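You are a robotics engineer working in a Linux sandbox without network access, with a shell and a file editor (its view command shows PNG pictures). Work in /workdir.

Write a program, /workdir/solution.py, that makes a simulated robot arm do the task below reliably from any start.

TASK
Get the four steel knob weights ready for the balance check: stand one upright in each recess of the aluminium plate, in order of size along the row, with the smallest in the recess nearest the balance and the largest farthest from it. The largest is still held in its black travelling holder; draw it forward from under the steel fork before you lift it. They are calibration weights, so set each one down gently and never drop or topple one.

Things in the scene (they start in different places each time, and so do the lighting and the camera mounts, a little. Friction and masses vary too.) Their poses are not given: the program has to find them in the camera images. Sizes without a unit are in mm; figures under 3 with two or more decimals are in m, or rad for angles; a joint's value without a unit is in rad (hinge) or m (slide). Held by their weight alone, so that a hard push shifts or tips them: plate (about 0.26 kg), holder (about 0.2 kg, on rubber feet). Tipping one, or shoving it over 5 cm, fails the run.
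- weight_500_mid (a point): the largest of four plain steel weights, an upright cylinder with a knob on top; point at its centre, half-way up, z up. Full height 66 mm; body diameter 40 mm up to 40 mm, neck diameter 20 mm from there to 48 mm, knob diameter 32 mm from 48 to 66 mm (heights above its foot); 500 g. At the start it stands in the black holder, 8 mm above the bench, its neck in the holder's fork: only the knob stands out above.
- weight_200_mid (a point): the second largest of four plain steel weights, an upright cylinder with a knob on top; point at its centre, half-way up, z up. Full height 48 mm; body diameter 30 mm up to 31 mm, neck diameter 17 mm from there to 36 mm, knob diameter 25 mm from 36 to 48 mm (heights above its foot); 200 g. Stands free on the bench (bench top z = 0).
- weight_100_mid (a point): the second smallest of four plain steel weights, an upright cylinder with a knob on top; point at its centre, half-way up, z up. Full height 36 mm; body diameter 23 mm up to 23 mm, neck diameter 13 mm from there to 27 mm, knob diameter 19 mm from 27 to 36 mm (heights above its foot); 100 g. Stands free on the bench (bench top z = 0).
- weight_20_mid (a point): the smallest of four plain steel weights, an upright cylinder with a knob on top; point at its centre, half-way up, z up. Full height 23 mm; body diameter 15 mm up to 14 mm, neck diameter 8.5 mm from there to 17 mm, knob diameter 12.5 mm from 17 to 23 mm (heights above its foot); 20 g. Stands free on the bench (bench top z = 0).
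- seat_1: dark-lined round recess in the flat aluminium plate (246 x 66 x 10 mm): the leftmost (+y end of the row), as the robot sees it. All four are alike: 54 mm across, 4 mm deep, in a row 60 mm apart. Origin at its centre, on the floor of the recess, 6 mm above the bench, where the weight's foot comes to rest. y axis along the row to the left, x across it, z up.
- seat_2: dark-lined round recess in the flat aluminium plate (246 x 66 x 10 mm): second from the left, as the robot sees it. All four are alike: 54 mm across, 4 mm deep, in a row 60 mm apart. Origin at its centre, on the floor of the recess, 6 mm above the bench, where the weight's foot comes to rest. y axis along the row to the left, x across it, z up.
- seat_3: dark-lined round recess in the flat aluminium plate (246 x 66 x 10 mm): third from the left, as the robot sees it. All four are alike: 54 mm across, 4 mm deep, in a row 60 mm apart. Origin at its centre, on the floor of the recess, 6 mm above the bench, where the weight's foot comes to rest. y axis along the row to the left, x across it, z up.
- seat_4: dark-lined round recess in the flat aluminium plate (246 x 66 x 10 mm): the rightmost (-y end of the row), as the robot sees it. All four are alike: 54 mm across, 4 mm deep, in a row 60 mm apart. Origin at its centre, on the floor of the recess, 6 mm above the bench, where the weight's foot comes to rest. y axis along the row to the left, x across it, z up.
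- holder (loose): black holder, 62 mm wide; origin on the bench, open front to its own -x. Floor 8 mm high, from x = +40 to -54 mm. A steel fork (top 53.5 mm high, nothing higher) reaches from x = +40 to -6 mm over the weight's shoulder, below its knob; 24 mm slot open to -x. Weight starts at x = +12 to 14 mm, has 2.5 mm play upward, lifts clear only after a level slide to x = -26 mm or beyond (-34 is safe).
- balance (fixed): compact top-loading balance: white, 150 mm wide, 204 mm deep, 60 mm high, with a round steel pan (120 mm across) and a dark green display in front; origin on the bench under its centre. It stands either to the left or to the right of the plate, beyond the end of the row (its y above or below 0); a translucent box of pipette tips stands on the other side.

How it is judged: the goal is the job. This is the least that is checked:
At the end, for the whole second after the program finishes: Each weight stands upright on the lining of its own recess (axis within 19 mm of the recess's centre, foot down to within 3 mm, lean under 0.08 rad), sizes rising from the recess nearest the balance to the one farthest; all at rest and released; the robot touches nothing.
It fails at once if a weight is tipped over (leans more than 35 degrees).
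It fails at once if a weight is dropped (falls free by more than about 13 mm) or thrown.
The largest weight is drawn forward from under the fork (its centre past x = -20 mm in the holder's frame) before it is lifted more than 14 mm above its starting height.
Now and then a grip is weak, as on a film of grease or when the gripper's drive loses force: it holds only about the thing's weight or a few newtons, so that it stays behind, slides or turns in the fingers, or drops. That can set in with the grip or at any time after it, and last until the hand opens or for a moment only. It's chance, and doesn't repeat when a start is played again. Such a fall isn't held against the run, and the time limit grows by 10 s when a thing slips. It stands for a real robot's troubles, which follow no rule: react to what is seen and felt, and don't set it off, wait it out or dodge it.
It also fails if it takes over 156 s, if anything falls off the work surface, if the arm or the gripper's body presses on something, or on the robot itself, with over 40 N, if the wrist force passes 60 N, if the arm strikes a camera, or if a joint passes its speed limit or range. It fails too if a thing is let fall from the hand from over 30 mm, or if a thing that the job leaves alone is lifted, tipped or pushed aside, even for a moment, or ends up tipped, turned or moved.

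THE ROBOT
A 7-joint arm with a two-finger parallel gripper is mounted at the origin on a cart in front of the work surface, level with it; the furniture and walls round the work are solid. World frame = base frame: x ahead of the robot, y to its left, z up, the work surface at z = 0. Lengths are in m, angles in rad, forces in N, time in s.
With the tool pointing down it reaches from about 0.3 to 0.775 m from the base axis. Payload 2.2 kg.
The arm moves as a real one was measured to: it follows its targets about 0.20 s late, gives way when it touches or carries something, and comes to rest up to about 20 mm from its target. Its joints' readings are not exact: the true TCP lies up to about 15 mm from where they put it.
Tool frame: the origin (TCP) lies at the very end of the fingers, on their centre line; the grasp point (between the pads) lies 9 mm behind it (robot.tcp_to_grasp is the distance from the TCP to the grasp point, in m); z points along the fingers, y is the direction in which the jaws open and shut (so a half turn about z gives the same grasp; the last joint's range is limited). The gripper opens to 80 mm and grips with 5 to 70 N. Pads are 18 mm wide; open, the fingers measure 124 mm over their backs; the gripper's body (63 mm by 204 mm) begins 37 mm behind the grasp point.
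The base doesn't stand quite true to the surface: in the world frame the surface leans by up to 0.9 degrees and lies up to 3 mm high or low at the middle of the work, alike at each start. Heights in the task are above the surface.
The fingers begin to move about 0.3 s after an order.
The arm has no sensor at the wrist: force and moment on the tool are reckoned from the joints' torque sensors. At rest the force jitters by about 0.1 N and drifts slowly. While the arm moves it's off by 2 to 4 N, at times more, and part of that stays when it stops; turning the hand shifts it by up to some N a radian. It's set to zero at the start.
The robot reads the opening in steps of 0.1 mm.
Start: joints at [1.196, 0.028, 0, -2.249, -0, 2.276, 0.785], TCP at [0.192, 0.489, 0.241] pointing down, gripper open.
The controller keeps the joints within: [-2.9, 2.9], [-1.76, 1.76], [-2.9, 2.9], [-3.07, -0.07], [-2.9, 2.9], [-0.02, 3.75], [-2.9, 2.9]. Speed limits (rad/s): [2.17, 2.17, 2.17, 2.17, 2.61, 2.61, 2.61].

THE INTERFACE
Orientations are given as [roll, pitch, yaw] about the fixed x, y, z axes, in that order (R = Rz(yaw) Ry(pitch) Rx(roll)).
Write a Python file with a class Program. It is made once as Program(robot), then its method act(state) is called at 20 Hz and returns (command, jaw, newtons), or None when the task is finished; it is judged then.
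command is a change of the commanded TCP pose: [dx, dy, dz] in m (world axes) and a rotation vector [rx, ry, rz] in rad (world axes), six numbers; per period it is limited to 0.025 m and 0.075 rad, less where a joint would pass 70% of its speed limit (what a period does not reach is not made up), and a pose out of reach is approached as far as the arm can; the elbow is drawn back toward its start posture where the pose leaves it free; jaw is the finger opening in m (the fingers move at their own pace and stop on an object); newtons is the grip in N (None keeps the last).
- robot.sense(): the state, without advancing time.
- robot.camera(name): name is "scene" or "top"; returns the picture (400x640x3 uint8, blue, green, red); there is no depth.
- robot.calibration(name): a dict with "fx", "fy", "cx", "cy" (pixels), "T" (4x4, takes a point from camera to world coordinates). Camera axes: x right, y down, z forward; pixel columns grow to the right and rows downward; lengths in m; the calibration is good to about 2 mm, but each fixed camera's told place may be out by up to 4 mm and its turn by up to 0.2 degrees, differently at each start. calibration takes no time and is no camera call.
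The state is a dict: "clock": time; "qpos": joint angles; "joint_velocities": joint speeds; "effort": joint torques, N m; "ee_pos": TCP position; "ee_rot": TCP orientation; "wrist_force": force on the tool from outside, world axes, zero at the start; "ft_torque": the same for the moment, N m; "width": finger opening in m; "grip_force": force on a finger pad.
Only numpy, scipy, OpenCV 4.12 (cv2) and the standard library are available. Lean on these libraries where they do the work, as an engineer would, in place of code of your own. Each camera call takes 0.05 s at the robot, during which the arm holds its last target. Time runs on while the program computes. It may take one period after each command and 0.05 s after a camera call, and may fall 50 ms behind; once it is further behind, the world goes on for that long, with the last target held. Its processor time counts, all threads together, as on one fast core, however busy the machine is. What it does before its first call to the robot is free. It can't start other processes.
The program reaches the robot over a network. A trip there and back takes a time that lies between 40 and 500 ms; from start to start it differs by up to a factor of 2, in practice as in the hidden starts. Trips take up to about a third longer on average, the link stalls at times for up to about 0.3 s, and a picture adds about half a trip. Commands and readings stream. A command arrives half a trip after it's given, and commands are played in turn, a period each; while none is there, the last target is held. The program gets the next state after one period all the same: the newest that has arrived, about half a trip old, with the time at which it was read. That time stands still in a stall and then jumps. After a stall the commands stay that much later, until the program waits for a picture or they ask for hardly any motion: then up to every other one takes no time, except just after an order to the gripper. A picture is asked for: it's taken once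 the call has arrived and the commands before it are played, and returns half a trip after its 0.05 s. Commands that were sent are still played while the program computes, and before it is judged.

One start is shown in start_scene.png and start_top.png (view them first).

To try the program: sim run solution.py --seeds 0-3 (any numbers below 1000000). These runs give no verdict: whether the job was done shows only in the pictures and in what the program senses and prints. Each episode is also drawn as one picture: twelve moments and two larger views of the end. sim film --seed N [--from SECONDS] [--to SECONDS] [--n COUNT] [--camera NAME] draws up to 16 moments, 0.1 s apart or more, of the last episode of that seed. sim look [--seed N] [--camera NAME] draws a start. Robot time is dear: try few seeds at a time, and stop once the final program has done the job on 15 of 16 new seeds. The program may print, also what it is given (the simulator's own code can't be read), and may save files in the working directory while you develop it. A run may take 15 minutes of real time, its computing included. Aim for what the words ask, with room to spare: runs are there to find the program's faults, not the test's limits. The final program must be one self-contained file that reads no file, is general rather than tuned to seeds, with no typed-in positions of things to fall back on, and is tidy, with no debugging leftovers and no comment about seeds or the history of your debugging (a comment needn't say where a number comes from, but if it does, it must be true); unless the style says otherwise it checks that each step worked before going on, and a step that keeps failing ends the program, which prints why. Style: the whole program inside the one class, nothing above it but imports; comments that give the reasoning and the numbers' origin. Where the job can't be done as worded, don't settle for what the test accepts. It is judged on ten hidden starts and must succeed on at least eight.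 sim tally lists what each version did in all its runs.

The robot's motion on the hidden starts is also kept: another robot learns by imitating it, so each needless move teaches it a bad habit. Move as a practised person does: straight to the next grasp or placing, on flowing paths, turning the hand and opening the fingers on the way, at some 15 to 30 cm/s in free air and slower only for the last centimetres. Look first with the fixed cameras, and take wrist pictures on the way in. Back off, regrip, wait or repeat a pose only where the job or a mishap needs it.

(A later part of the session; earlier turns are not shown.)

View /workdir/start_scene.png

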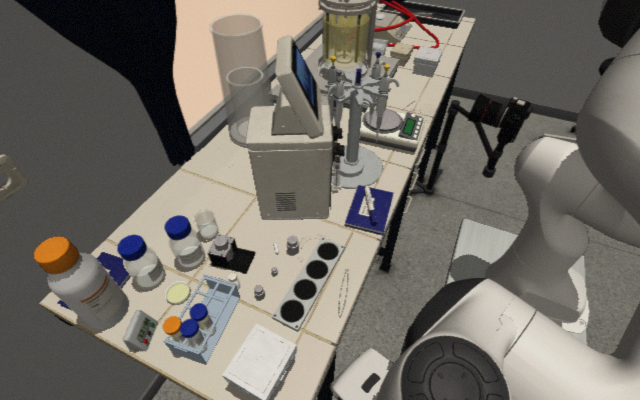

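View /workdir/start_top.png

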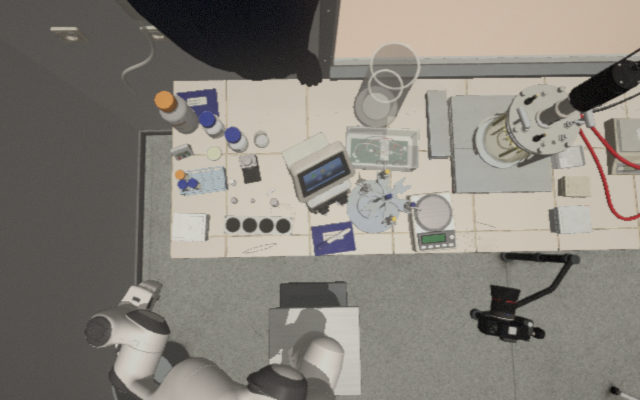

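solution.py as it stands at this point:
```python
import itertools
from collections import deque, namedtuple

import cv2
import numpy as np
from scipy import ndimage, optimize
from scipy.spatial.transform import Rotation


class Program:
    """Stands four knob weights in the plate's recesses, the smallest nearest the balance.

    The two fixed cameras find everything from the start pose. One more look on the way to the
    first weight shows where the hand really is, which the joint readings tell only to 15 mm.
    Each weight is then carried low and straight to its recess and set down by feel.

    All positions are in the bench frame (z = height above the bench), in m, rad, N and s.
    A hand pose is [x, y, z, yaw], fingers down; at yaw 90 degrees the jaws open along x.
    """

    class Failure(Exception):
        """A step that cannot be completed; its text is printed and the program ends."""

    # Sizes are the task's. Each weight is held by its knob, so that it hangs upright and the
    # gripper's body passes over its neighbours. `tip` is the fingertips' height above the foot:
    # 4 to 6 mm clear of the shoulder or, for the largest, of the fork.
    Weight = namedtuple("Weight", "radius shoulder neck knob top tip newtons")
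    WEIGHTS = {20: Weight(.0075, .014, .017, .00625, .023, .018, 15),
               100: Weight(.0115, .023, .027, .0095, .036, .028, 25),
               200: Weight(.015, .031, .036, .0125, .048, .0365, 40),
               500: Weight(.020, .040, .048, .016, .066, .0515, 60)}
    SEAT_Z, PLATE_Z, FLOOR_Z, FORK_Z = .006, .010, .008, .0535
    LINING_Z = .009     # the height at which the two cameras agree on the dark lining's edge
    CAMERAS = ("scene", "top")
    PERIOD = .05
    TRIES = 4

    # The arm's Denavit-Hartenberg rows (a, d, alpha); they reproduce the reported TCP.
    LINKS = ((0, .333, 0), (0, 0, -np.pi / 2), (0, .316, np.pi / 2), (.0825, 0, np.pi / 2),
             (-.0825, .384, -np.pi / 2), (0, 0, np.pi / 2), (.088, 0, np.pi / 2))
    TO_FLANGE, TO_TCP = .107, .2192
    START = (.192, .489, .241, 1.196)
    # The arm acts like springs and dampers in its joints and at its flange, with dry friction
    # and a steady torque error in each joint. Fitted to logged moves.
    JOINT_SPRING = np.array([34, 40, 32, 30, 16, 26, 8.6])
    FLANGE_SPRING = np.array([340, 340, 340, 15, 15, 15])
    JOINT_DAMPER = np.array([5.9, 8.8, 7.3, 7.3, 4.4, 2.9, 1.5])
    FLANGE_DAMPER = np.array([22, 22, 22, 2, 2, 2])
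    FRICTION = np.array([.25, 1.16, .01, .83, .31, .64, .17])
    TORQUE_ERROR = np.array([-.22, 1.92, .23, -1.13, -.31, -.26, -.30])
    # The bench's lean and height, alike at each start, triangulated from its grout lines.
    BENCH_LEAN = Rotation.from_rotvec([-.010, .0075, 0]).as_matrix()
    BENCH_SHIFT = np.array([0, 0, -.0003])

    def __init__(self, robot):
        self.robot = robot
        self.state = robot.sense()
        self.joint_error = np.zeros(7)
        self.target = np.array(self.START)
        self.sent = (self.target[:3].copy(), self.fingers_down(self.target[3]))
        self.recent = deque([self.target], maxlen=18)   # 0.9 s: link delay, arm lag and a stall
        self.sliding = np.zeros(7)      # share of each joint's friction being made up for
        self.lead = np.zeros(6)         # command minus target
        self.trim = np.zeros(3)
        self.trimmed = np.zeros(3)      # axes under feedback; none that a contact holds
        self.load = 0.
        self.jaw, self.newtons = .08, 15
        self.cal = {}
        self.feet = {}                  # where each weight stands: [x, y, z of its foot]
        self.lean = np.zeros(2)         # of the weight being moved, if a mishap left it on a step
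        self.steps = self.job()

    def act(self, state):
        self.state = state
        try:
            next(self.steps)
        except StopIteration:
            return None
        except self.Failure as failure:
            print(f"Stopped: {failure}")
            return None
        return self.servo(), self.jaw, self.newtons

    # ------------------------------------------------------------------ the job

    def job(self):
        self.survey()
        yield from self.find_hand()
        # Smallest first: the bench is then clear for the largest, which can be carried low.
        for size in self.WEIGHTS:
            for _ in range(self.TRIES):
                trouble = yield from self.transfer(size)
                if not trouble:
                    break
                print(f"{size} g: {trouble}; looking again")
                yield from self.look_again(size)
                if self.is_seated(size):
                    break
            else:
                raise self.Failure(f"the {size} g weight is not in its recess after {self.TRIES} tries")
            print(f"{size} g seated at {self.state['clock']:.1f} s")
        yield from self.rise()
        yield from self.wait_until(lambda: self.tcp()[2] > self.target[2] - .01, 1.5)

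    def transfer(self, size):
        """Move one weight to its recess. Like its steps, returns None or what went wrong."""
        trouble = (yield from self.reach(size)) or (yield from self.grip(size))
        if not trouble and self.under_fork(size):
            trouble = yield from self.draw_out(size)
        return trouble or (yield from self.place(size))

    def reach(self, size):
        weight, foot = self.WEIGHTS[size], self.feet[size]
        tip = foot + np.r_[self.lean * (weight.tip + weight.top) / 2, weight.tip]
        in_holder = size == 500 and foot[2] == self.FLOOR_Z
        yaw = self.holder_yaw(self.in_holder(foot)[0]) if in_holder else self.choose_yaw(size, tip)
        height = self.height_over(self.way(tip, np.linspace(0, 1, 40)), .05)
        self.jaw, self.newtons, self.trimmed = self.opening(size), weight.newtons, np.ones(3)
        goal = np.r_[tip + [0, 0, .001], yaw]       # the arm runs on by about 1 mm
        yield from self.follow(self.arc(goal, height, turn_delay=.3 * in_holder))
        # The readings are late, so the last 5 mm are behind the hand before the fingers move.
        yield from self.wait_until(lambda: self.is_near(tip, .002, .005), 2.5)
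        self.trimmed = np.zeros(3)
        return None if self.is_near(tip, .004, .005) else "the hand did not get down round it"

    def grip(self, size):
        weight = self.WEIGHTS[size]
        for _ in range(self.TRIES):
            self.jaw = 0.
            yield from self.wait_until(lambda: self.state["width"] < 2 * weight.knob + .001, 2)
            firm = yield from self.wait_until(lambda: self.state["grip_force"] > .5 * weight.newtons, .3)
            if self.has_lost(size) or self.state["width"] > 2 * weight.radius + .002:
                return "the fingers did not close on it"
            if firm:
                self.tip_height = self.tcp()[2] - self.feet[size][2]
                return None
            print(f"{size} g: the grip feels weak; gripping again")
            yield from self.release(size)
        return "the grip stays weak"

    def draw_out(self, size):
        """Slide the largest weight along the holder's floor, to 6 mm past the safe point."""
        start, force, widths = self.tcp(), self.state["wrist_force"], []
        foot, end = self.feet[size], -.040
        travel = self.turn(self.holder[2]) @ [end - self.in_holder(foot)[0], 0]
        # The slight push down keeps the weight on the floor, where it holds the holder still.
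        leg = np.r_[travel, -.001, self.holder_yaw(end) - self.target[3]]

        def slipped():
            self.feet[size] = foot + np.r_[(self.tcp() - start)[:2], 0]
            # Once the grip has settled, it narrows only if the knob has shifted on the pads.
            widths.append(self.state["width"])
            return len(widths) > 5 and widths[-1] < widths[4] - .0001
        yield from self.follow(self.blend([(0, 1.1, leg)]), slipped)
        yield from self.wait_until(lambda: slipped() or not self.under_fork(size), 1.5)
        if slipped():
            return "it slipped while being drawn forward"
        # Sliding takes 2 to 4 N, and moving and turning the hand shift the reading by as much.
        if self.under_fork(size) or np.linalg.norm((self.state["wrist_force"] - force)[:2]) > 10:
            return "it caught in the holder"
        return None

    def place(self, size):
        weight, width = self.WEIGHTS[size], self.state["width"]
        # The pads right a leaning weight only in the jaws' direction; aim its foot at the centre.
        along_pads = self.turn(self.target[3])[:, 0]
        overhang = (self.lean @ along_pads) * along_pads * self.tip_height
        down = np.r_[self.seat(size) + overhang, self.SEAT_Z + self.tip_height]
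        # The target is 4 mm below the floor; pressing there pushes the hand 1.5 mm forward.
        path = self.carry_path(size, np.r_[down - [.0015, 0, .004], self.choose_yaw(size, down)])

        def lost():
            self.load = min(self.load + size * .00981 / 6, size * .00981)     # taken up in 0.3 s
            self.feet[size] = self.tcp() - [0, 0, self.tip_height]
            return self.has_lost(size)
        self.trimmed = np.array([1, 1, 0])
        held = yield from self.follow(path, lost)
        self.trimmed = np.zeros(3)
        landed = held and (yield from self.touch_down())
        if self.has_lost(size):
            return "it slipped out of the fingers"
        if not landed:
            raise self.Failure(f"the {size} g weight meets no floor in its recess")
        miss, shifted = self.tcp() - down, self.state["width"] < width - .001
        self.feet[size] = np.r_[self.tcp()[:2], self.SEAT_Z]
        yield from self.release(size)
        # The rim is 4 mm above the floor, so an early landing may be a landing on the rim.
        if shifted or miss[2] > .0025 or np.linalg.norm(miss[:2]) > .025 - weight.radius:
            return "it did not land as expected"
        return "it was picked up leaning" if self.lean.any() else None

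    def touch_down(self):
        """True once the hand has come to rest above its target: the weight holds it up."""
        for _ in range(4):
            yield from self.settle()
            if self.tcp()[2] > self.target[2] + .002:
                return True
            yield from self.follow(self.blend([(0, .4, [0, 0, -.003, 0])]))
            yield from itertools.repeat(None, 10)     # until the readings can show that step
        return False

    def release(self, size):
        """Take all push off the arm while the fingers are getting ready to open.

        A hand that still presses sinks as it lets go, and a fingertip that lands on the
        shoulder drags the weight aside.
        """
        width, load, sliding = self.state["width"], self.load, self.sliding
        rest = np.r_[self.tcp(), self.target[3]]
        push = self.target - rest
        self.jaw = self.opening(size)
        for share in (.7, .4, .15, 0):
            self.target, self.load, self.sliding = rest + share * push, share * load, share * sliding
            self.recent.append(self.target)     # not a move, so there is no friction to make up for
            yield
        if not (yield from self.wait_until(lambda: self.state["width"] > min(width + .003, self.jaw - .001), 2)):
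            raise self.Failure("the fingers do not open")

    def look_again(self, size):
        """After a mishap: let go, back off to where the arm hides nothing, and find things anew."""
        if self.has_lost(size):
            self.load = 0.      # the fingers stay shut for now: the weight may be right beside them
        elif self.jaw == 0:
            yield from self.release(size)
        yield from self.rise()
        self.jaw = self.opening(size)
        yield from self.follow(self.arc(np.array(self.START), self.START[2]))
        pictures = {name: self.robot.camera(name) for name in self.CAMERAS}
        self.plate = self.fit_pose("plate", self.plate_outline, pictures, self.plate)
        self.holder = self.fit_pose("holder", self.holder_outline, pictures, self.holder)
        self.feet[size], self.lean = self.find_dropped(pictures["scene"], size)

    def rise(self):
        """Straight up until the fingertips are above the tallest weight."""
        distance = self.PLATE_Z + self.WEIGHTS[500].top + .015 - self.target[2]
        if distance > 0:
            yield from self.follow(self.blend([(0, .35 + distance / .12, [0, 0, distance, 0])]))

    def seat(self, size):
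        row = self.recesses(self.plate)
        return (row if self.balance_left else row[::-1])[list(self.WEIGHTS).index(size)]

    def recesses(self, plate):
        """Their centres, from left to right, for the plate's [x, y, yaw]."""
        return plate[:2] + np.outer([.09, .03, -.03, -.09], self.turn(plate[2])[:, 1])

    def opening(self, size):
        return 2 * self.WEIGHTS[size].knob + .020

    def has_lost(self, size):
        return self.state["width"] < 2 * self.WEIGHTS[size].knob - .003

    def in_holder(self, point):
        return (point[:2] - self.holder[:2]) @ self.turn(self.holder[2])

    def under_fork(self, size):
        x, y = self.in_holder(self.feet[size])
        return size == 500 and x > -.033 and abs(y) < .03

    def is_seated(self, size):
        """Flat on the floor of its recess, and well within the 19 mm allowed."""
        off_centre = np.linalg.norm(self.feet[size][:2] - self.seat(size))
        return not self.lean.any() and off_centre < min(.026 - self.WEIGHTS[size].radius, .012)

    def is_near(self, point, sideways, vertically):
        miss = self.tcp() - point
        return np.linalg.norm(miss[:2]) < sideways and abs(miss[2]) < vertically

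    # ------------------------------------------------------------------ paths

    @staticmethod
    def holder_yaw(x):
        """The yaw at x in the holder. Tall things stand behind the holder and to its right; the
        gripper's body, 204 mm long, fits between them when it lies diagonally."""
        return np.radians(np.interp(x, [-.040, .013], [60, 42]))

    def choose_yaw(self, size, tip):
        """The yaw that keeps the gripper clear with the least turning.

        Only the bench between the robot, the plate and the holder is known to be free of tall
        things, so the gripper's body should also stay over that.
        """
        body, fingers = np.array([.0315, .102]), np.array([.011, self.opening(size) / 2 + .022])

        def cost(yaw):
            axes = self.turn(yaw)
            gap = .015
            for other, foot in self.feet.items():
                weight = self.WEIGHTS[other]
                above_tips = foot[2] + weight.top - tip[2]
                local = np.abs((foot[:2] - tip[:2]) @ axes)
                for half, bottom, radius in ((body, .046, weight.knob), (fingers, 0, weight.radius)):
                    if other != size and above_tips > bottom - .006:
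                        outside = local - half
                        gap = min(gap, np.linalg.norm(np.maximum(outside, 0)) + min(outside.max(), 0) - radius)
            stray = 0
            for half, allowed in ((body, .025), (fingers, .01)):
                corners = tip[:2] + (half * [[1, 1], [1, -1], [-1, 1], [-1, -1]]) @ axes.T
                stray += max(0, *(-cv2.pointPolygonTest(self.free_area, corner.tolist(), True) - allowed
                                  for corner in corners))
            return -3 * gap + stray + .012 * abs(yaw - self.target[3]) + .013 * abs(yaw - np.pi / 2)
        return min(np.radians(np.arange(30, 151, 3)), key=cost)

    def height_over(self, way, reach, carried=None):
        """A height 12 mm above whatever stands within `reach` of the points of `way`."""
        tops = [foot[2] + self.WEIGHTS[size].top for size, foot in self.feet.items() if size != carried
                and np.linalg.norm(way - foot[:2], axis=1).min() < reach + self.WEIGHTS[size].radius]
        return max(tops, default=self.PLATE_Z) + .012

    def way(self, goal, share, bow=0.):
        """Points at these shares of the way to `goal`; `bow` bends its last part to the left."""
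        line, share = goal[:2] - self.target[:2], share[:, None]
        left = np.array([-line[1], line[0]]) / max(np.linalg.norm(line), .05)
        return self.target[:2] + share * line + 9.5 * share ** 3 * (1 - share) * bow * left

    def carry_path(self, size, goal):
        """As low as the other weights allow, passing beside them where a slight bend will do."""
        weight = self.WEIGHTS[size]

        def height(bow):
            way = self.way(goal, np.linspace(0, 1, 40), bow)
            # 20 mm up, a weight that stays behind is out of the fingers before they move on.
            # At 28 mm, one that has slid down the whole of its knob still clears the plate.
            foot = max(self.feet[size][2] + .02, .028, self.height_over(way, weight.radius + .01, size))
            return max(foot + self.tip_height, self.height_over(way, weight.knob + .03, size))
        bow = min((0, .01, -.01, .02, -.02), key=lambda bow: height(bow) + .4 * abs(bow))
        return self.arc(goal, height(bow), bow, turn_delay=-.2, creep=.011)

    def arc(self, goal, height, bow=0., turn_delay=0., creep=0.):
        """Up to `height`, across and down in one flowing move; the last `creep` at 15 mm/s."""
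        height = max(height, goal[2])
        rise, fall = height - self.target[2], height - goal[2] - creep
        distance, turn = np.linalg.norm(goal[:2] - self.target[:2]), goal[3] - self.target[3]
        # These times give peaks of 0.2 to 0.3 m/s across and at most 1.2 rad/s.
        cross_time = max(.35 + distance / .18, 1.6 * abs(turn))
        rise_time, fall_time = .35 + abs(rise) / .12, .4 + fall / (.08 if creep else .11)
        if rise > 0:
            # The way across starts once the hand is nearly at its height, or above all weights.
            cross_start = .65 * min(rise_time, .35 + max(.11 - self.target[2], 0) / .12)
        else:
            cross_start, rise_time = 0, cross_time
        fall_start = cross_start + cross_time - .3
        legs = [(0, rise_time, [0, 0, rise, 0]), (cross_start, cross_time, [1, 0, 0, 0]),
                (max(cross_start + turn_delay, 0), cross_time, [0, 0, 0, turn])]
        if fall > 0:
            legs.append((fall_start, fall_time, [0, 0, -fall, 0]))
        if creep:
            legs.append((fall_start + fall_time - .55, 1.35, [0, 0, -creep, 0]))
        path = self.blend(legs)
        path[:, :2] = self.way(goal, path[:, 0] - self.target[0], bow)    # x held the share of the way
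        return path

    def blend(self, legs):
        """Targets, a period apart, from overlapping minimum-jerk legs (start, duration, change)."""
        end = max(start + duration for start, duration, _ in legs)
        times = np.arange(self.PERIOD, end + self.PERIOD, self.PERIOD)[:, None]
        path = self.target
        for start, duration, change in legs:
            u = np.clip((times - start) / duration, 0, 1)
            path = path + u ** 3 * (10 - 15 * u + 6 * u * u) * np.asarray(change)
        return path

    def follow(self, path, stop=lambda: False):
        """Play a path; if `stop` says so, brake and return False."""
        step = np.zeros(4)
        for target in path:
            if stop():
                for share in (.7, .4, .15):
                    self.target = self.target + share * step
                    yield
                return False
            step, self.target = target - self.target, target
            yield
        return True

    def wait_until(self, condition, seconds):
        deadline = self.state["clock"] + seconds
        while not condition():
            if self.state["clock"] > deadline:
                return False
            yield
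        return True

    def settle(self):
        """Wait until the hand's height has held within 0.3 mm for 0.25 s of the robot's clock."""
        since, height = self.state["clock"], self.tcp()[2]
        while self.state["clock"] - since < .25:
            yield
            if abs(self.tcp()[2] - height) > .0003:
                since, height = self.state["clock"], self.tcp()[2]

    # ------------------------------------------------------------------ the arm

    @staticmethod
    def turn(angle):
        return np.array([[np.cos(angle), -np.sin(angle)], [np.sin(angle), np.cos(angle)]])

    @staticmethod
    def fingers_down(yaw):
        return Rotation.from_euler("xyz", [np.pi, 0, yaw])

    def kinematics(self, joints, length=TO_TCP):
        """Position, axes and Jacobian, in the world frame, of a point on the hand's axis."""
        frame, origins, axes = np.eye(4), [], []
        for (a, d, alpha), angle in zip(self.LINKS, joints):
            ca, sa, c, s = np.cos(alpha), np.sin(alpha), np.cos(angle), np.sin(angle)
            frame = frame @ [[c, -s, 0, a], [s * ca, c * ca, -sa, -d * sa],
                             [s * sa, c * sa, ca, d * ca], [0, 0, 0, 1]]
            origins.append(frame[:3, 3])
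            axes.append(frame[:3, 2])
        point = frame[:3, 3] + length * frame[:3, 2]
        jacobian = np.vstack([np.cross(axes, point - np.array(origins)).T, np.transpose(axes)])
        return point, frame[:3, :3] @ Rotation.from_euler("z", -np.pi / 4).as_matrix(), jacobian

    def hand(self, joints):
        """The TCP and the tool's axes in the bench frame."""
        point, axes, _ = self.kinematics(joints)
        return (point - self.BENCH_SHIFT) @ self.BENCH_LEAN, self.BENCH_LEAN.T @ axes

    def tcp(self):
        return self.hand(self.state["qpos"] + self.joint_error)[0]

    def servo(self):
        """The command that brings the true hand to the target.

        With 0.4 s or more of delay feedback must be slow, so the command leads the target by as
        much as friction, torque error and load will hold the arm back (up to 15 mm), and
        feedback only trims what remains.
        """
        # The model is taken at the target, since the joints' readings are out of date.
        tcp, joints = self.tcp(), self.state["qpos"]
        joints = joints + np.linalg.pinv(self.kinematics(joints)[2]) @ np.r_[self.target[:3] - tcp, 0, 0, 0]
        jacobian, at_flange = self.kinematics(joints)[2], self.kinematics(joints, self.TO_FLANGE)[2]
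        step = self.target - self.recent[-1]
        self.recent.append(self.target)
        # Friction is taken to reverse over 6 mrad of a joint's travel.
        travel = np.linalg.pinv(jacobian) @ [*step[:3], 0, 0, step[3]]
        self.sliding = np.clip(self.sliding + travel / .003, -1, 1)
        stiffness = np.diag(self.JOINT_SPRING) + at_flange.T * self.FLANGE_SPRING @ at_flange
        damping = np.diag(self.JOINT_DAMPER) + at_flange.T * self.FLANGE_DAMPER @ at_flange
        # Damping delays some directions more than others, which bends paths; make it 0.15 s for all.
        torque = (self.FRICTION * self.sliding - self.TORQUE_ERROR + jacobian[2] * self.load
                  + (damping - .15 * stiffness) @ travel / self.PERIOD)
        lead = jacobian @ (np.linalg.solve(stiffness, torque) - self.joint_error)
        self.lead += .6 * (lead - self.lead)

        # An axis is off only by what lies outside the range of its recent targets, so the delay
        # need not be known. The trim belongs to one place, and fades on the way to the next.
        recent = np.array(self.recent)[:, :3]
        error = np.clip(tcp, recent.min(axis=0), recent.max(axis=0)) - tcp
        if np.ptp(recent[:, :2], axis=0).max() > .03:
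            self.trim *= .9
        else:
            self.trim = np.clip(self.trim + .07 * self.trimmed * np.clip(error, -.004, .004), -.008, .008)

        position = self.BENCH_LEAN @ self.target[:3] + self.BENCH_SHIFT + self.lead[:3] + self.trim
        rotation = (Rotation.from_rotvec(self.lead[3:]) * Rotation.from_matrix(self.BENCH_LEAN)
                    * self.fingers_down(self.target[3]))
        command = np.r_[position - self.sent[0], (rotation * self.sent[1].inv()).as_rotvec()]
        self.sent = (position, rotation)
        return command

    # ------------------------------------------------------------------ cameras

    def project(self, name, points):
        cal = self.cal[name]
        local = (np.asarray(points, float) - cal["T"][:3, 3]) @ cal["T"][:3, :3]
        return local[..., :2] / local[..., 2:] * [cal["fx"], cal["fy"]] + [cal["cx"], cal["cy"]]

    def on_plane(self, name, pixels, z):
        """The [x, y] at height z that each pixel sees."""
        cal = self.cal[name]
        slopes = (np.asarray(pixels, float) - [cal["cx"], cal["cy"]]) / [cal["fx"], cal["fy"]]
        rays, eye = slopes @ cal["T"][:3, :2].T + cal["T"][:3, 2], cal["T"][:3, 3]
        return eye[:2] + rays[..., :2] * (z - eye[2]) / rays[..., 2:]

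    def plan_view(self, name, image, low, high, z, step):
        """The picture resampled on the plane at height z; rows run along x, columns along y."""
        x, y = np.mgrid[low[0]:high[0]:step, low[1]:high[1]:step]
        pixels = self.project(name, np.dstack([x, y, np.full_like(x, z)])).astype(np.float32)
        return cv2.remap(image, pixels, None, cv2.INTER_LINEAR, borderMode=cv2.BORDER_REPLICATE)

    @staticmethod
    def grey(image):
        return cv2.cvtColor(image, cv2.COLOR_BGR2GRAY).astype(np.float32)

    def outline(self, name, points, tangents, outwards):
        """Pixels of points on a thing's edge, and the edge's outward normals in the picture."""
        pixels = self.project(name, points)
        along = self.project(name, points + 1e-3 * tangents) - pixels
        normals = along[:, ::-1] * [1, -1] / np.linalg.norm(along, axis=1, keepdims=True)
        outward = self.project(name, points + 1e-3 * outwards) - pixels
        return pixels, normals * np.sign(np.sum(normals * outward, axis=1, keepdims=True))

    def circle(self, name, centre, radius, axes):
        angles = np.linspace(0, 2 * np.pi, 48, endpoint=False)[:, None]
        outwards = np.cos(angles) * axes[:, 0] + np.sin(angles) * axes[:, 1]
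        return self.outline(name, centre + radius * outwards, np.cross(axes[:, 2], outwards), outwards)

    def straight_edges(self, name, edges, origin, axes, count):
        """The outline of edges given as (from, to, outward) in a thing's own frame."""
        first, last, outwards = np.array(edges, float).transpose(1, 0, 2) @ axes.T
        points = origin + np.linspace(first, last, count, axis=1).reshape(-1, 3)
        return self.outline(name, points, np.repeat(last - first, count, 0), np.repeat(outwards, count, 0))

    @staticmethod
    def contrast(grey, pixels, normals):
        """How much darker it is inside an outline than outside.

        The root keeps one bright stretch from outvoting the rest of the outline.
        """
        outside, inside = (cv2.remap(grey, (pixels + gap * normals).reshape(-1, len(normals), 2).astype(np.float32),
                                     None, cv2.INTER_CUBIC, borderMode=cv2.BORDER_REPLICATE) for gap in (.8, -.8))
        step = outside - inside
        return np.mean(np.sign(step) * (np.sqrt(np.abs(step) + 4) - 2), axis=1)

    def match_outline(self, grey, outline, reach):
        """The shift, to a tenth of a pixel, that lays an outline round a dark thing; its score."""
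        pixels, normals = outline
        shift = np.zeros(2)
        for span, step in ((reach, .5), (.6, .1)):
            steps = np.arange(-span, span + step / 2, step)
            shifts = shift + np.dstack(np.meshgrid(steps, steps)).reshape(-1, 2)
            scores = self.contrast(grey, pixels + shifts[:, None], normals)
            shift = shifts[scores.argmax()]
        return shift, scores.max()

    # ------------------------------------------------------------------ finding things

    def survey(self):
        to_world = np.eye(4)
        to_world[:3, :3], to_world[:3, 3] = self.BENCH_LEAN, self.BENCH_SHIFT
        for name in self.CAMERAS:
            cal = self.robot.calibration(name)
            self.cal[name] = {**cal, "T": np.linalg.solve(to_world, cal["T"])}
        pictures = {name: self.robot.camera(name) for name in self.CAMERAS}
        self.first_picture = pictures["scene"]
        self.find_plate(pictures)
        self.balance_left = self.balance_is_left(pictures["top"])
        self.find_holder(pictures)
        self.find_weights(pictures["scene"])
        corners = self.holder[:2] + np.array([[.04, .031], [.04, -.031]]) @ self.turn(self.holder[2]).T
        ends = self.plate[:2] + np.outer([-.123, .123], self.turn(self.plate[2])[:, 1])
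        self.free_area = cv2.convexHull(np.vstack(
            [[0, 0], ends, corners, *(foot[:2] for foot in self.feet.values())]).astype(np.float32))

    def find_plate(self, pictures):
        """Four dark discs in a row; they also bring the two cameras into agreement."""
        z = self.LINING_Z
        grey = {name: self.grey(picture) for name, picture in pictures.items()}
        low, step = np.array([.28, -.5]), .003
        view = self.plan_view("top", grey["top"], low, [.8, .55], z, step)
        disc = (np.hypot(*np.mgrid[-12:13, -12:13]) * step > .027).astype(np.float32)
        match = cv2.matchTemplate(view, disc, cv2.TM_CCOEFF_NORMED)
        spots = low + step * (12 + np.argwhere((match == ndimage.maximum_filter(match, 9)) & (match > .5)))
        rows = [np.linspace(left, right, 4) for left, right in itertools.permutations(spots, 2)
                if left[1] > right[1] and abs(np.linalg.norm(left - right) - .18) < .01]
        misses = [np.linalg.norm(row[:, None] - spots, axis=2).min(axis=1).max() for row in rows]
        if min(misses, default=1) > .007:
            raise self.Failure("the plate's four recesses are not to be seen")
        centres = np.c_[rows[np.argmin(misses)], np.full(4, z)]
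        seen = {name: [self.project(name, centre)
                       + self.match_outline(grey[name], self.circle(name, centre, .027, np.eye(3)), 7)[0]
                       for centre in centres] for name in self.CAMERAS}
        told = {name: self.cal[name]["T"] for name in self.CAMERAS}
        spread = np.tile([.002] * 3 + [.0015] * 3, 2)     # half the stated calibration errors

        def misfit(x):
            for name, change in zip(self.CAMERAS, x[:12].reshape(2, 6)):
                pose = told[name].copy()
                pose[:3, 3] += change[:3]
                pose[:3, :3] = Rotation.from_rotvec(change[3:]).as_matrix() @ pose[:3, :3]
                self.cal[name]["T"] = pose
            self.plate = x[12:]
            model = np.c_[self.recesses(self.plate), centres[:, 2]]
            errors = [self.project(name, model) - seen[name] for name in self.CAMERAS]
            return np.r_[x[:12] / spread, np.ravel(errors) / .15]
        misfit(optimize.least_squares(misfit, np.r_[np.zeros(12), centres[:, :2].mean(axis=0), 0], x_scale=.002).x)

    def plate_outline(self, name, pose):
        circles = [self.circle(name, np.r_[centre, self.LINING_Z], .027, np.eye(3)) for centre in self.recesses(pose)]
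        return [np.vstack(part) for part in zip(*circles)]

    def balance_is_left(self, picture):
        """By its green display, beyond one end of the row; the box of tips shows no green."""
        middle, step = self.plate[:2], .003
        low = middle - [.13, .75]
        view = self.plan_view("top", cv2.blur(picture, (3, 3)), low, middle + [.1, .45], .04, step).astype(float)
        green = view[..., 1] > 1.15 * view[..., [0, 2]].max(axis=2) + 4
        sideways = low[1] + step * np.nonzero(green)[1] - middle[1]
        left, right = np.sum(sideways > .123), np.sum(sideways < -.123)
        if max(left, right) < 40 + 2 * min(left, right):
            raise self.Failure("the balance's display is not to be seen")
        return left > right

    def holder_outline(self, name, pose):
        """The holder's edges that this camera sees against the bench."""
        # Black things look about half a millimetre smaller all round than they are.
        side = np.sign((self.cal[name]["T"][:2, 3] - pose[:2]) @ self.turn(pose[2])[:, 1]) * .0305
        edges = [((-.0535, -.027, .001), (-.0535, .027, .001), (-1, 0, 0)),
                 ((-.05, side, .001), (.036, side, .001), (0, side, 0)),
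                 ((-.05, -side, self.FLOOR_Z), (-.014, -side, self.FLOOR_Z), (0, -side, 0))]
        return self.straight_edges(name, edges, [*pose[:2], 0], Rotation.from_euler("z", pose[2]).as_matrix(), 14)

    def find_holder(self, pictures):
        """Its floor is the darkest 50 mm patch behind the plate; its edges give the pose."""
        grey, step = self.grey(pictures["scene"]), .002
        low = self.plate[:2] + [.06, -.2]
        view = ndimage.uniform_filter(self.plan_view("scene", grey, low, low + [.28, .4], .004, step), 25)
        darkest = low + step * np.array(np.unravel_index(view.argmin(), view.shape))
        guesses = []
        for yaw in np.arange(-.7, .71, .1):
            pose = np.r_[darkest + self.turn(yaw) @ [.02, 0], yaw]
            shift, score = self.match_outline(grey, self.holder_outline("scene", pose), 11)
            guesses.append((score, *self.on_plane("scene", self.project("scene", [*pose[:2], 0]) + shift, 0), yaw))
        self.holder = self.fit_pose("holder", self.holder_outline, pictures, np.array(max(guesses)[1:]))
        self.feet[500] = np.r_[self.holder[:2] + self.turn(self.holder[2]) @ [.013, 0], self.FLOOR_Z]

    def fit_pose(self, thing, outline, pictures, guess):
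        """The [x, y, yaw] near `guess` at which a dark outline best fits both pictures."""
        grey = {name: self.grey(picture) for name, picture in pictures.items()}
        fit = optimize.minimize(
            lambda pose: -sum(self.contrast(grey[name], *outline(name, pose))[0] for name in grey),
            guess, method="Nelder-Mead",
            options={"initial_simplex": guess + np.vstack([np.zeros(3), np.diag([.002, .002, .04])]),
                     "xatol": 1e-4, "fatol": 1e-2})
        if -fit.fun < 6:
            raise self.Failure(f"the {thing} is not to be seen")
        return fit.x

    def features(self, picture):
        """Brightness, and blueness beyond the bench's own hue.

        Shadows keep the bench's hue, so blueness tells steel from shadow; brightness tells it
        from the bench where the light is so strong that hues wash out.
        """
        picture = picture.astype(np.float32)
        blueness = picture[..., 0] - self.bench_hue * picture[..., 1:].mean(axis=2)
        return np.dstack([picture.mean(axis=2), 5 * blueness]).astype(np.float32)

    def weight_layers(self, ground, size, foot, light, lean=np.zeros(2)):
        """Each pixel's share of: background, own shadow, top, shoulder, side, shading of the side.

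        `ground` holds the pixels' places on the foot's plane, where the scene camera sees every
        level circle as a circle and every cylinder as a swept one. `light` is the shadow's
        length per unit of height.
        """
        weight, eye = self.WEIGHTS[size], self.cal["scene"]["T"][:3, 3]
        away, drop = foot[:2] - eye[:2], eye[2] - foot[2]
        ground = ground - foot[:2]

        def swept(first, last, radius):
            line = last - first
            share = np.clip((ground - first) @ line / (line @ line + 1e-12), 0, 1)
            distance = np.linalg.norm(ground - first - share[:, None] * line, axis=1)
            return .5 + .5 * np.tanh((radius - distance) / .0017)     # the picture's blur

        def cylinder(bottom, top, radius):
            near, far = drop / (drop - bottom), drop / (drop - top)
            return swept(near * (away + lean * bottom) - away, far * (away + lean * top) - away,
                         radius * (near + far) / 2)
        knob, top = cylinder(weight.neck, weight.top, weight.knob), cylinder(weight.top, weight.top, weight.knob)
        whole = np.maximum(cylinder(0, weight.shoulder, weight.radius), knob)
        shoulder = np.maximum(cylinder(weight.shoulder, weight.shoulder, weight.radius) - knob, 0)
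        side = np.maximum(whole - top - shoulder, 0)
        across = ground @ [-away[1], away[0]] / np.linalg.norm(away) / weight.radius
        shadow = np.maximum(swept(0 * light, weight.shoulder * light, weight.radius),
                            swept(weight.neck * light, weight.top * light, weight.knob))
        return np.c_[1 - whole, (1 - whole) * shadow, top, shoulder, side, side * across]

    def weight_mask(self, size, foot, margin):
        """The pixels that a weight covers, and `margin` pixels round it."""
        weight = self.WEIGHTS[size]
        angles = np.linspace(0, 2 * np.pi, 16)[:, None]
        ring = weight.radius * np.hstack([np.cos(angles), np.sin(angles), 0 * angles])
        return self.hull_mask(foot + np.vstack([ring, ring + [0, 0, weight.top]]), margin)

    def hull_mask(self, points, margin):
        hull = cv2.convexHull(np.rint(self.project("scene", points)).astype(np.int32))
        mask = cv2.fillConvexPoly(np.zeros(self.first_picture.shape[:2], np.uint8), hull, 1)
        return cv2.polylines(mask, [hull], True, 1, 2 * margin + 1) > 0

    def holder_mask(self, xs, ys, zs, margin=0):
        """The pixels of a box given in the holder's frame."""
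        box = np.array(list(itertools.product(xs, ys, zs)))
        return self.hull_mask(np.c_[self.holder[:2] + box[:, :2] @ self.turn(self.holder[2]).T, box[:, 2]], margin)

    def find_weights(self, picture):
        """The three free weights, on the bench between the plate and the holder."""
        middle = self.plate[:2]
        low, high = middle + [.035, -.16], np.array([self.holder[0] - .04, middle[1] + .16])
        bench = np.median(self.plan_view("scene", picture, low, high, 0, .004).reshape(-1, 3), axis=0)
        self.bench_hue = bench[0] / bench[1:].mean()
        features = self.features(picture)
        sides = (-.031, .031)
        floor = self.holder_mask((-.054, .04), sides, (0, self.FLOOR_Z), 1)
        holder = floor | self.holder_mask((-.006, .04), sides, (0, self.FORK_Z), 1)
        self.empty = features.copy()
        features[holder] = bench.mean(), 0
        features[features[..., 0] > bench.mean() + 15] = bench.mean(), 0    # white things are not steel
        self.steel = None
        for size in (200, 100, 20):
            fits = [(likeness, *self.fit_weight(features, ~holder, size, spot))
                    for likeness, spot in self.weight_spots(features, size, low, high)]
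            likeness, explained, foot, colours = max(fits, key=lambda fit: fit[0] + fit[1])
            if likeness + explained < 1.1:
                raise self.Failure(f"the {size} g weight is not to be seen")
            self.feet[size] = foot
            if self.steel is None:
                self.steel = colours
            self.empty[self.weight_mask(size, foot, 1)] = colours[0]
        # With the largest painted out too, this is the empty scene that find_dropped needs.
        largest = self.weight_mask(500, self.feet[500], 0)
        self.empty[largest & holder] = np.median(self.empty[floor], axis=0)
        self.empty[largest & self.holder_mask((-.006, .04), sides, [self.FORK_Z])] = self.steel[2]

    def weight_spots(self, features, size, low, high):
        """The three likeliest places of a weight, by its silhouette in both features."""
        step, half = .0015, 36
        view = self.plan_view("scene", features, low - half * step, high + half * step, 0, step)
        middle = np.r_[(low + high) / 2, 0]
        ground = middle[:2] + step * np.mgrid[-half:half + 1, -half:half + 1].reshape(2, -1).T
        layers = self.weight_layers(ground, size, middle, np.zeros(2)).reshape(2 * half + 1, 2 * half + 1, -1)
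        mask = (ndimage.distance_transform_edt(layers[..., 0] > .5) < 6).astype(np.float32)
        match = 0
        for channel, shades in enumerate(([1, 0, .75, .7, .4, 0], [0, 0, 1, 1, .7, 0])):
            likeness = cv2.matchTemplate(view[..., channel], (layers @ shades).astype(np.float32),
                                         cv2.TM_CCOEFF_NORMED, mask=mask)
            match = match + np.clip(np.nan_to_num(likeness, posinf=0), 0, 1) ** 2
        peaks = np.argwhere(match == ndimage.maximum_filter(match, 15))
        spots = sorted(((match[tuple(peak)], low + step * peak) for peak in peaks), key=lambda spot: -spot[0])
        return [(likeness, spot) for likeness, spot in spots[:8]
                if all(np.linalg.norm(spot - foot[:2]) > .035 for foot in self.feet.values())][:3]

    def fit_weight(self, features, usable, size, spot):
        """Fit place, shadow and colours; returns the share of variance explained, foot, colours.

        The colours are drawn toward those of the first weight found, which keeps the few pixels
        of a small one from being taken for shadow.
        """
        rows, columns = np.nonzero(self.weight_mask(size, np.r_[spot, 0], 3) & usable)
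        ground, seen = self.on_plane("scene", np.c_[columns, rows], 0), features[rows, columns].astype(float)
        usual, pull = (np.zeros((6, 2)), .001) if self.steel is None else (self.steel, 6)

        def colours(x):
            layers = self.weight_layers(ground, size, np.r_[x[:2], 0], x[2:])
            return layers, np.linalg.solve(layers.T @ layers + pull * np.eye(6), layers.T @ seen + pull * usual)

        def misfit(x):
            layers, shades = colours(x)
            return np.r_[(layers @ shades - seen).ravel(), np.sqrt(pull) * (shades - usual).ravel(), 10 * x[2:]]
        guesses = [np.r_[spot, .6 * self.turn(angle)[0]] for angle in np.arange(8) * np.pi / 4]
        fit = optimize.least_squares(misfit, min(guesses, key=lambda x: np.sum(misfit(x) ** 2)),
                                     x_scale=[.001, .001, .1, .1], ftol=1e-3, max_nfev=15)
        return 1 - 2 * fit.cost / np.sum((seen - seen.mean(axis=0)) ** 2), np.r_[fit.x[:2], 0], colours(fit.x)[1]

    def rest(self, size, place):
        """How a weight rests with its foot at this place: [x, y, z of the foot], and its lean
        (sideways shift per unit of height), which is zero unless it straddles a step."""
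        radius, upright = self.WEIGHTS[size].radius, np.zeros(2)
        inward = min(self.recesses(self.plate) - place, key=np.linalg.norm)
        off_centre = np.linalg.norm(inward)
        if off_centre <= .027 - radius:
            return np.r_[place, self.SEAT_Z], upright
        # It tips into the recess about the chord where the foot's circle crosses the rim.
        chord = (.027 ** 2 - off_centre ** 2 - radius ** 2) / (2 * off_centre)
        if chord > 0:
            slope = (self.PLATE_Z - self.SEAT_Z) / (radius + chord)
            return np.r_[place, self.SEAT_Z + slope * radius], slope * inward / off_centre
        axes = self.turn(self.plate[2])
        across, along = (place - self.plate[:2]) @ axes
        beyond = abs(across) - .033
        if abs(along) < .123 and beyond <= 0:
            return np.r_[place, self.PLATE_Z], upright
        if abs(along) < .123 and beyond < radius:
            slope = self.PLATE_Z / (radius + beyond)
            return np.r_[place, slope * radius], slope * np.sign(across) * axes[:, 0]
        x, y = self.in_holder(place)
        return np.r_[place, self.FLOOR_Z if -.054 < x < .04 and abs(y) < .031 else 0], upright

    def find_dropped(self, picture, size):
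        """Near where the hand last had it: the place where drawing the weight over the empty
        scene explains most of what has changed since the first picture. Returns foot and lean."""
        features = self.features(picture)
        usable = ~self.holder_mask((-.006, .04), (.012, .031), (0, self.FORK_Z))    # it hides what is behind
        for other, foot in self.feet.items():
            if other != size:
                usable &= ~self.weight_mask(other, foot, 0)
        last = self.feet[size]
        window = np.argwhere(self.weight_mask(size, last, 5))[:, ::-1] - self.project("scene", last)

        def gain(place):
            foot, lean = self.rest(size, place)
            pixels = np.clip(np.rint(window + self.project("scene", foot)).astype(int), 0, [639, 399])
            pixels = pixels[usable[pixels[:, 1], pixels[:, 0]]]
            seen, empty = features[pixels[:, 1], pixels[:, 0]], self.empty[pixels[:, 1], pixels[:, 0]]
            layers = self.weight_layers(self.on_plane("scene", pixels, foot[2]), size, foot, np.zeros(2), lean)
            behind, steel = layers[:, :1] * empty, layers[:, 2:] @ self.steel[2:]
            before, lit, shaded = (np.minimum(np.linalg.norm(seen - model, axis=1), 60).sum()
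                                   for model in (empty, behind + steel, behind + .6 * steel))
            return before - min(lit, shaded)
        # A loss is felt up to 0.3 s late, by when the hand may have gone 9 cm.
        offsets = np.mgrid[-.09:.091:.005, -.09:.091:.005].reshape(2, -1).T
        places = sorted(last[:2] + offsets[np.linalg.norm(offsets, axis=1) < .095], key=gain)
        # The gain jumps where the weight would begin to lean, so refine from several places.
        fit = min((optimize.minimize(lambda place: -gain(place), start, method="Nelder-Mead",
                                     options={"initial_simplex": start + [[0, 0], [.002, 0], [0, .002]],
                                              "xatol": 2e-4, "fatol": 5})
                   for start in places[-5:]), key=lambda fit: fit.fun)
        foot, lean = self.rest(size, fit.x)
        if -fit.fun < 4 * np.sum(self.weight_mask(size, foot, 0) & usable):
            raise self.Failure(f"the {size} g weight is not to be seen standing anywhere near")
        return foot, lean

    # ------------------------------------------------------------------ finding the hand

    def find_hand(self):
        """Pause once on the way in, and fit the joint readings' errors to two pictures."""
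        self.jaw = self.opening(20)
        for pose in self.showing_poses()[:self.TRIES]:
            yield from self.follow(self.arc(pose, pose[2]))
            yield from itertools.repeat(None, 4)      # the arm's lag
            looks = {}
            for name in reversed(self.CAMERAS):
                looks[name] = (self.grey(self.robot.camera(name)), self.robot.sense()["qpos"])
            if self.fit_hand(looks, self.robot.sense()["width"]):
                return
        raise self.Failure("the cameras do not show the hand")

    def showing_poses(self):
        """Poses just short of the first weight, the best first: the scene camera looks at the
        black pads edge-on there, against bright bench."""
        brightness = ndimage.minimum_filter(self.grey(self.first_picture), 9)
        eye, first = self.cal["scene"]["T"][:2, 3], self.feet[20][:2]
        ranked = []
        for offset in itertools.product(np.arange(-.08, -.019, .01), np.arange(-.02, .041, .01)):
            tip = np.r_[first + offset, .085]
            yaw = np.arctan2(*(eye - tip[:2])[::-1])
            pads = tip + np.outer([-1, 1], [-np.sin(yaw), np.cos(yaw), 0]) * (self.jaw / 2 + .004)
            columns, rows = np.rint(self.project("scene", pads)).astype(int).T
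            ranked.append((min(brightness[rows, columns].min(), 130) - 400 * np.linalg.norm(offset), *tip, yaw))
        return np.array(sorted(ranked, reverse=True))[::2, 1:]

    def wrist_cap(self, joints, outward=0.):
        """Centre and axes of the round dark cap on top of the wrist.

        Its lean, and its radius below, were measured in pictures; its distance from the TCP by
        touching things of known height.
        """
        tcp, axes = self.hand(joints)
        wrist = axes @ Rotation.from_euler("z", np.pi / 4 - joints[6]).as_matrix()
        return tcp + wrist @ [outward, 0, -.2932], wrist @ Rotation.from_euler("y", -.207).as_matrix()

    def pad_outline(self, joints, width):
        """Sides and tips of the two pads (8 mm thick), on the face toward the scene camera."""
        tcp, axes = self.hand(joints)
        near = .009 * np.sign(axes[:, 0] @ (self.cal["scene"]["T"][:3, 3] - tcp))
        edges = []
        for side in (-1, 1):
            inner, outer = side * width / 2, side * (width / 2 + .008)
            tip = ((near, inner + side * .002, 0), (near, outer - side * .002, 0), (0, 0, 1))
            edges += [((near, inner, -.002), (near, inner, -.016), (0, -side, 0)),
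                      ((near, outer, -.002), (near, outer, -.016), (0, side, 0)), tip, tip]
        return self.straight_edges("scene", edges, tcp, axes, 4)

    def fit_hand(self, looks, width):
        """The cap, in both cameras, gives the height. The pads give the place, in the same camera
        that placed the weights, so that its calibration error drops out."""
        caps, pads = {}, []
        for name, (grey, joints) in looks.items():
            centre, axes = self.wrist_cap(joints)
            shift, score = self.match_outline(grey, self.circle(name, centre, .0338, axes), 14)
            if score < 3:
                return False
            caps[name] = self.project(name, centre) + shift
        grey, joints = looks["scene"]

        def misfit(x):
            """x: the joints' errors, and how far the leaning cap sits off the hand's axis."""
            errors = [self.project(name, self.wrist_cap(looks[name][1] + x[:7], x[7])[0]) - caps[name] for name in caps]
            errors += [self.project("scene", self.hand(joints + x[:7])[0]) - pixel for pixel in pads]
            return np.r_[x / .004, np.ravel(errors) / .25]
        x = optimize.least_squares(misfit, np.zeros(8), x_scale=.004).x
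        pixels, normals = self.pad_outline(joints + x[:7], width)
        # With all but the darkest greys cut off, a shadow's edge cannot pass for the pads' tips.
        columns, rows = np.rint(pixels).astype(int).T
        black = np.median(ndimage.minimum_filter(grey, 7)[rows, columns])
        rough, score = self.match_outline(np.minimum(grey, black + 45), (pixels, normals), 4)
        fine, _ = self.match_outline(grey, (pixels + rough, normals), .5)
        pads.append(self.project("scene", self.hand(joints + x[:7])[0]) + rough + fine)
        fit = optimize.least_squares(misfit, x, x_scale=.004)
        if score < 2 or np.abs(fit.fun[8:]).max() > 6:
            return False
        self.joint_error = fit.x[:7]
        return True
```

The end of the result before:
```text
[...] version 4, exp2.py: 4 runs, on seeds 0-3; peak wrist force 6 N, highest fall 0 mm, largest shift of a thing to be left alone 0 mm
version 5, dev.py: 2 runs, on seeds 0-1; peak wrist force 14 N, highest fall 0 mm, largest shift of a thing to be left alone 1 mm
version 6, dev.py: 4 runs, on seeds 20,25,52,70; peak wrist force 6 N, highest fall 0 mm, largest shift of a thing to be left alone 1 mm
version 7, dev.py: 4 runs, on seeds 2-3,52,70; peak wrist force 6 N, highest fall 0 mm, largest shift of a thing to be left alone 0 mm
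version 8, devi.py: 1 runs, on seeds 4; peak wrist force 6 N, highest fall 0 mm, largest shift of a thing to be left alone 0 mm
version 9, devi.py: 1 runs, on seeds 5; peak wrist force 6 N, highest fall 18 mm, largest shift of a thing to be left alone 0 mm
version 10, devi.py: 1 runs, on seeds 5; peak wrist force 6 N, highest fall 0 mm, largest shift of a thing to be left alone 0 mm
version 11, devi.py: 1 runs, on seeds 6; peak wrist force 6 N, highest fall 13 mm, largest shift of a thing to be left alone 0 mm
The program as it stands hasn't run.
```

```bash
cd /workdir && python3 - <<'E'
s=open('solution.py').read()
s=s.replace("""            trouble = yield from self.draw_out(size)
""","""            # The grip is felt again after the slide, while the weight still stands on the floor.
            trouble = (yield from self.draw_out(size)) or (yield from self.grip(size))
""")
s=s.replace('''    def grip(self, size):
        weight''','''    def grip(self, size):
        """Close the fingers, or keep them closed, and make sure that they hold firmly."""
        weight''')
open('solution.py','w').write(s)
E
cat > inj2.py <<'E'

B2=Program
class Program(B2):
    weak=None;done=()
    def grip(s,size):
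        if size==100 and size not in s.done: s.weak=5;s.done+=(size,)
        return (yield from super().grip(size))
    def draw_out(s,size):
        if size not in s.done: s.weak=20;s.done+=(size,)
        return (yield from super().draw_out(size))
    def release(s,size):
        s.weak=None
        yield from super().release(size)
    def act(s,state):
        r=super().act(state)
        return (r[0],r[1],s.weak) if r and s.weak else r
E
cat solution.py devtail.py inj2.py > devi.py; sim run devi.py --seeds 7; awk '{print length}' solution.py | sort -n | tail -3; python3 -m pyflakes solution.py
```

```text
seed 7: ran (51.3 s, 3.32 s of it while the program computed)
  peaks (forces smoothed over 0.04 s; joint_speed as a share of its limit): {'wrist_N': 5.59, 'joint_speed': 0.56}
  printed:
    20 pick t5.7 [0.  0.2 1.2] w 11.4 yaw 96 
    20 g: it slipped out of the fingers; looking again
    20 pick t15.0 [ 0.1  0.2 -0.1] w 11.5 yaw 69 
    20 down t18.2 [ 0.6  1.  -0.1] w 11.5 F [-2.8  1.   3.6]
    20 g seated at 18.9 s
       after release: pad force 0.0 dz -0.0
    100 g: the grip feels weak; gripping again
    100 down t22.6 [116.2  45.    3.1] w 18.6 F [-2.8  2.   1. ]
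       after release: pad force 0.0 dz -0.0
    100 pick t24.2 [ 1.3 -1.8 -1.2] w 18.1 yaw 138 
    100 down t27.3 [ 0.7 -0.1  0.2] w 18.1 F [-0.5 -0.6  2.1]
    100 g seated at 28.0 s
       after release: pad force 0.0 dz 0.0
    200 pick t30.9 [ 0.9 -0.1 -0.1] w 24.0 yaw 114 
    200 down t33.7 [0.4 0.2 0.2] w 24.0 F [-0.1  0.4  2. ]
    200 g seated at 34.1 s
       after release: pad force 0.0 dz -0.0
    500 pick t37.2 [ 0.9 -0.7 -0.5] w 31.0 yaw 42 
    500 g: the grip feels weak; gripping again
    500 down t38.9 [156.  -73.1   1.7] w 31.6 F [ 2.8 -0.1  0.7]
       after release: pad force 0.0 dz 0.0
    500 pick t40.0 [-1.5 -0.8 -0.9] w 31.0 yaw 60 
    500 down t43.0 [ 0.8 -0.  -0.2] w 31.0 F [-3.3 -0.6 -1.1]
    500 g seated at 43.6 s
       after release: pad force 0.0 dz -0.0
    20 final off-centre [0.1 1.3] 
    100 final off-centre [-0.3  1.6] 
    200 final off-centre [-0.7 -0.4] 
    500 final off-centre [0.4 0.9] 
    holder moved [-0.1  0.4  3.6] joint err [ 2.9  8.7  3.3 -5.5 -0.1 -1.3  0. ]
    plate moved [-0.  0.  0.]
seed 7 drawn, picture: /workdir/pics/film_44_7.png
1 run
116
118
120
```

View /workdir/pics/film_44_7.png

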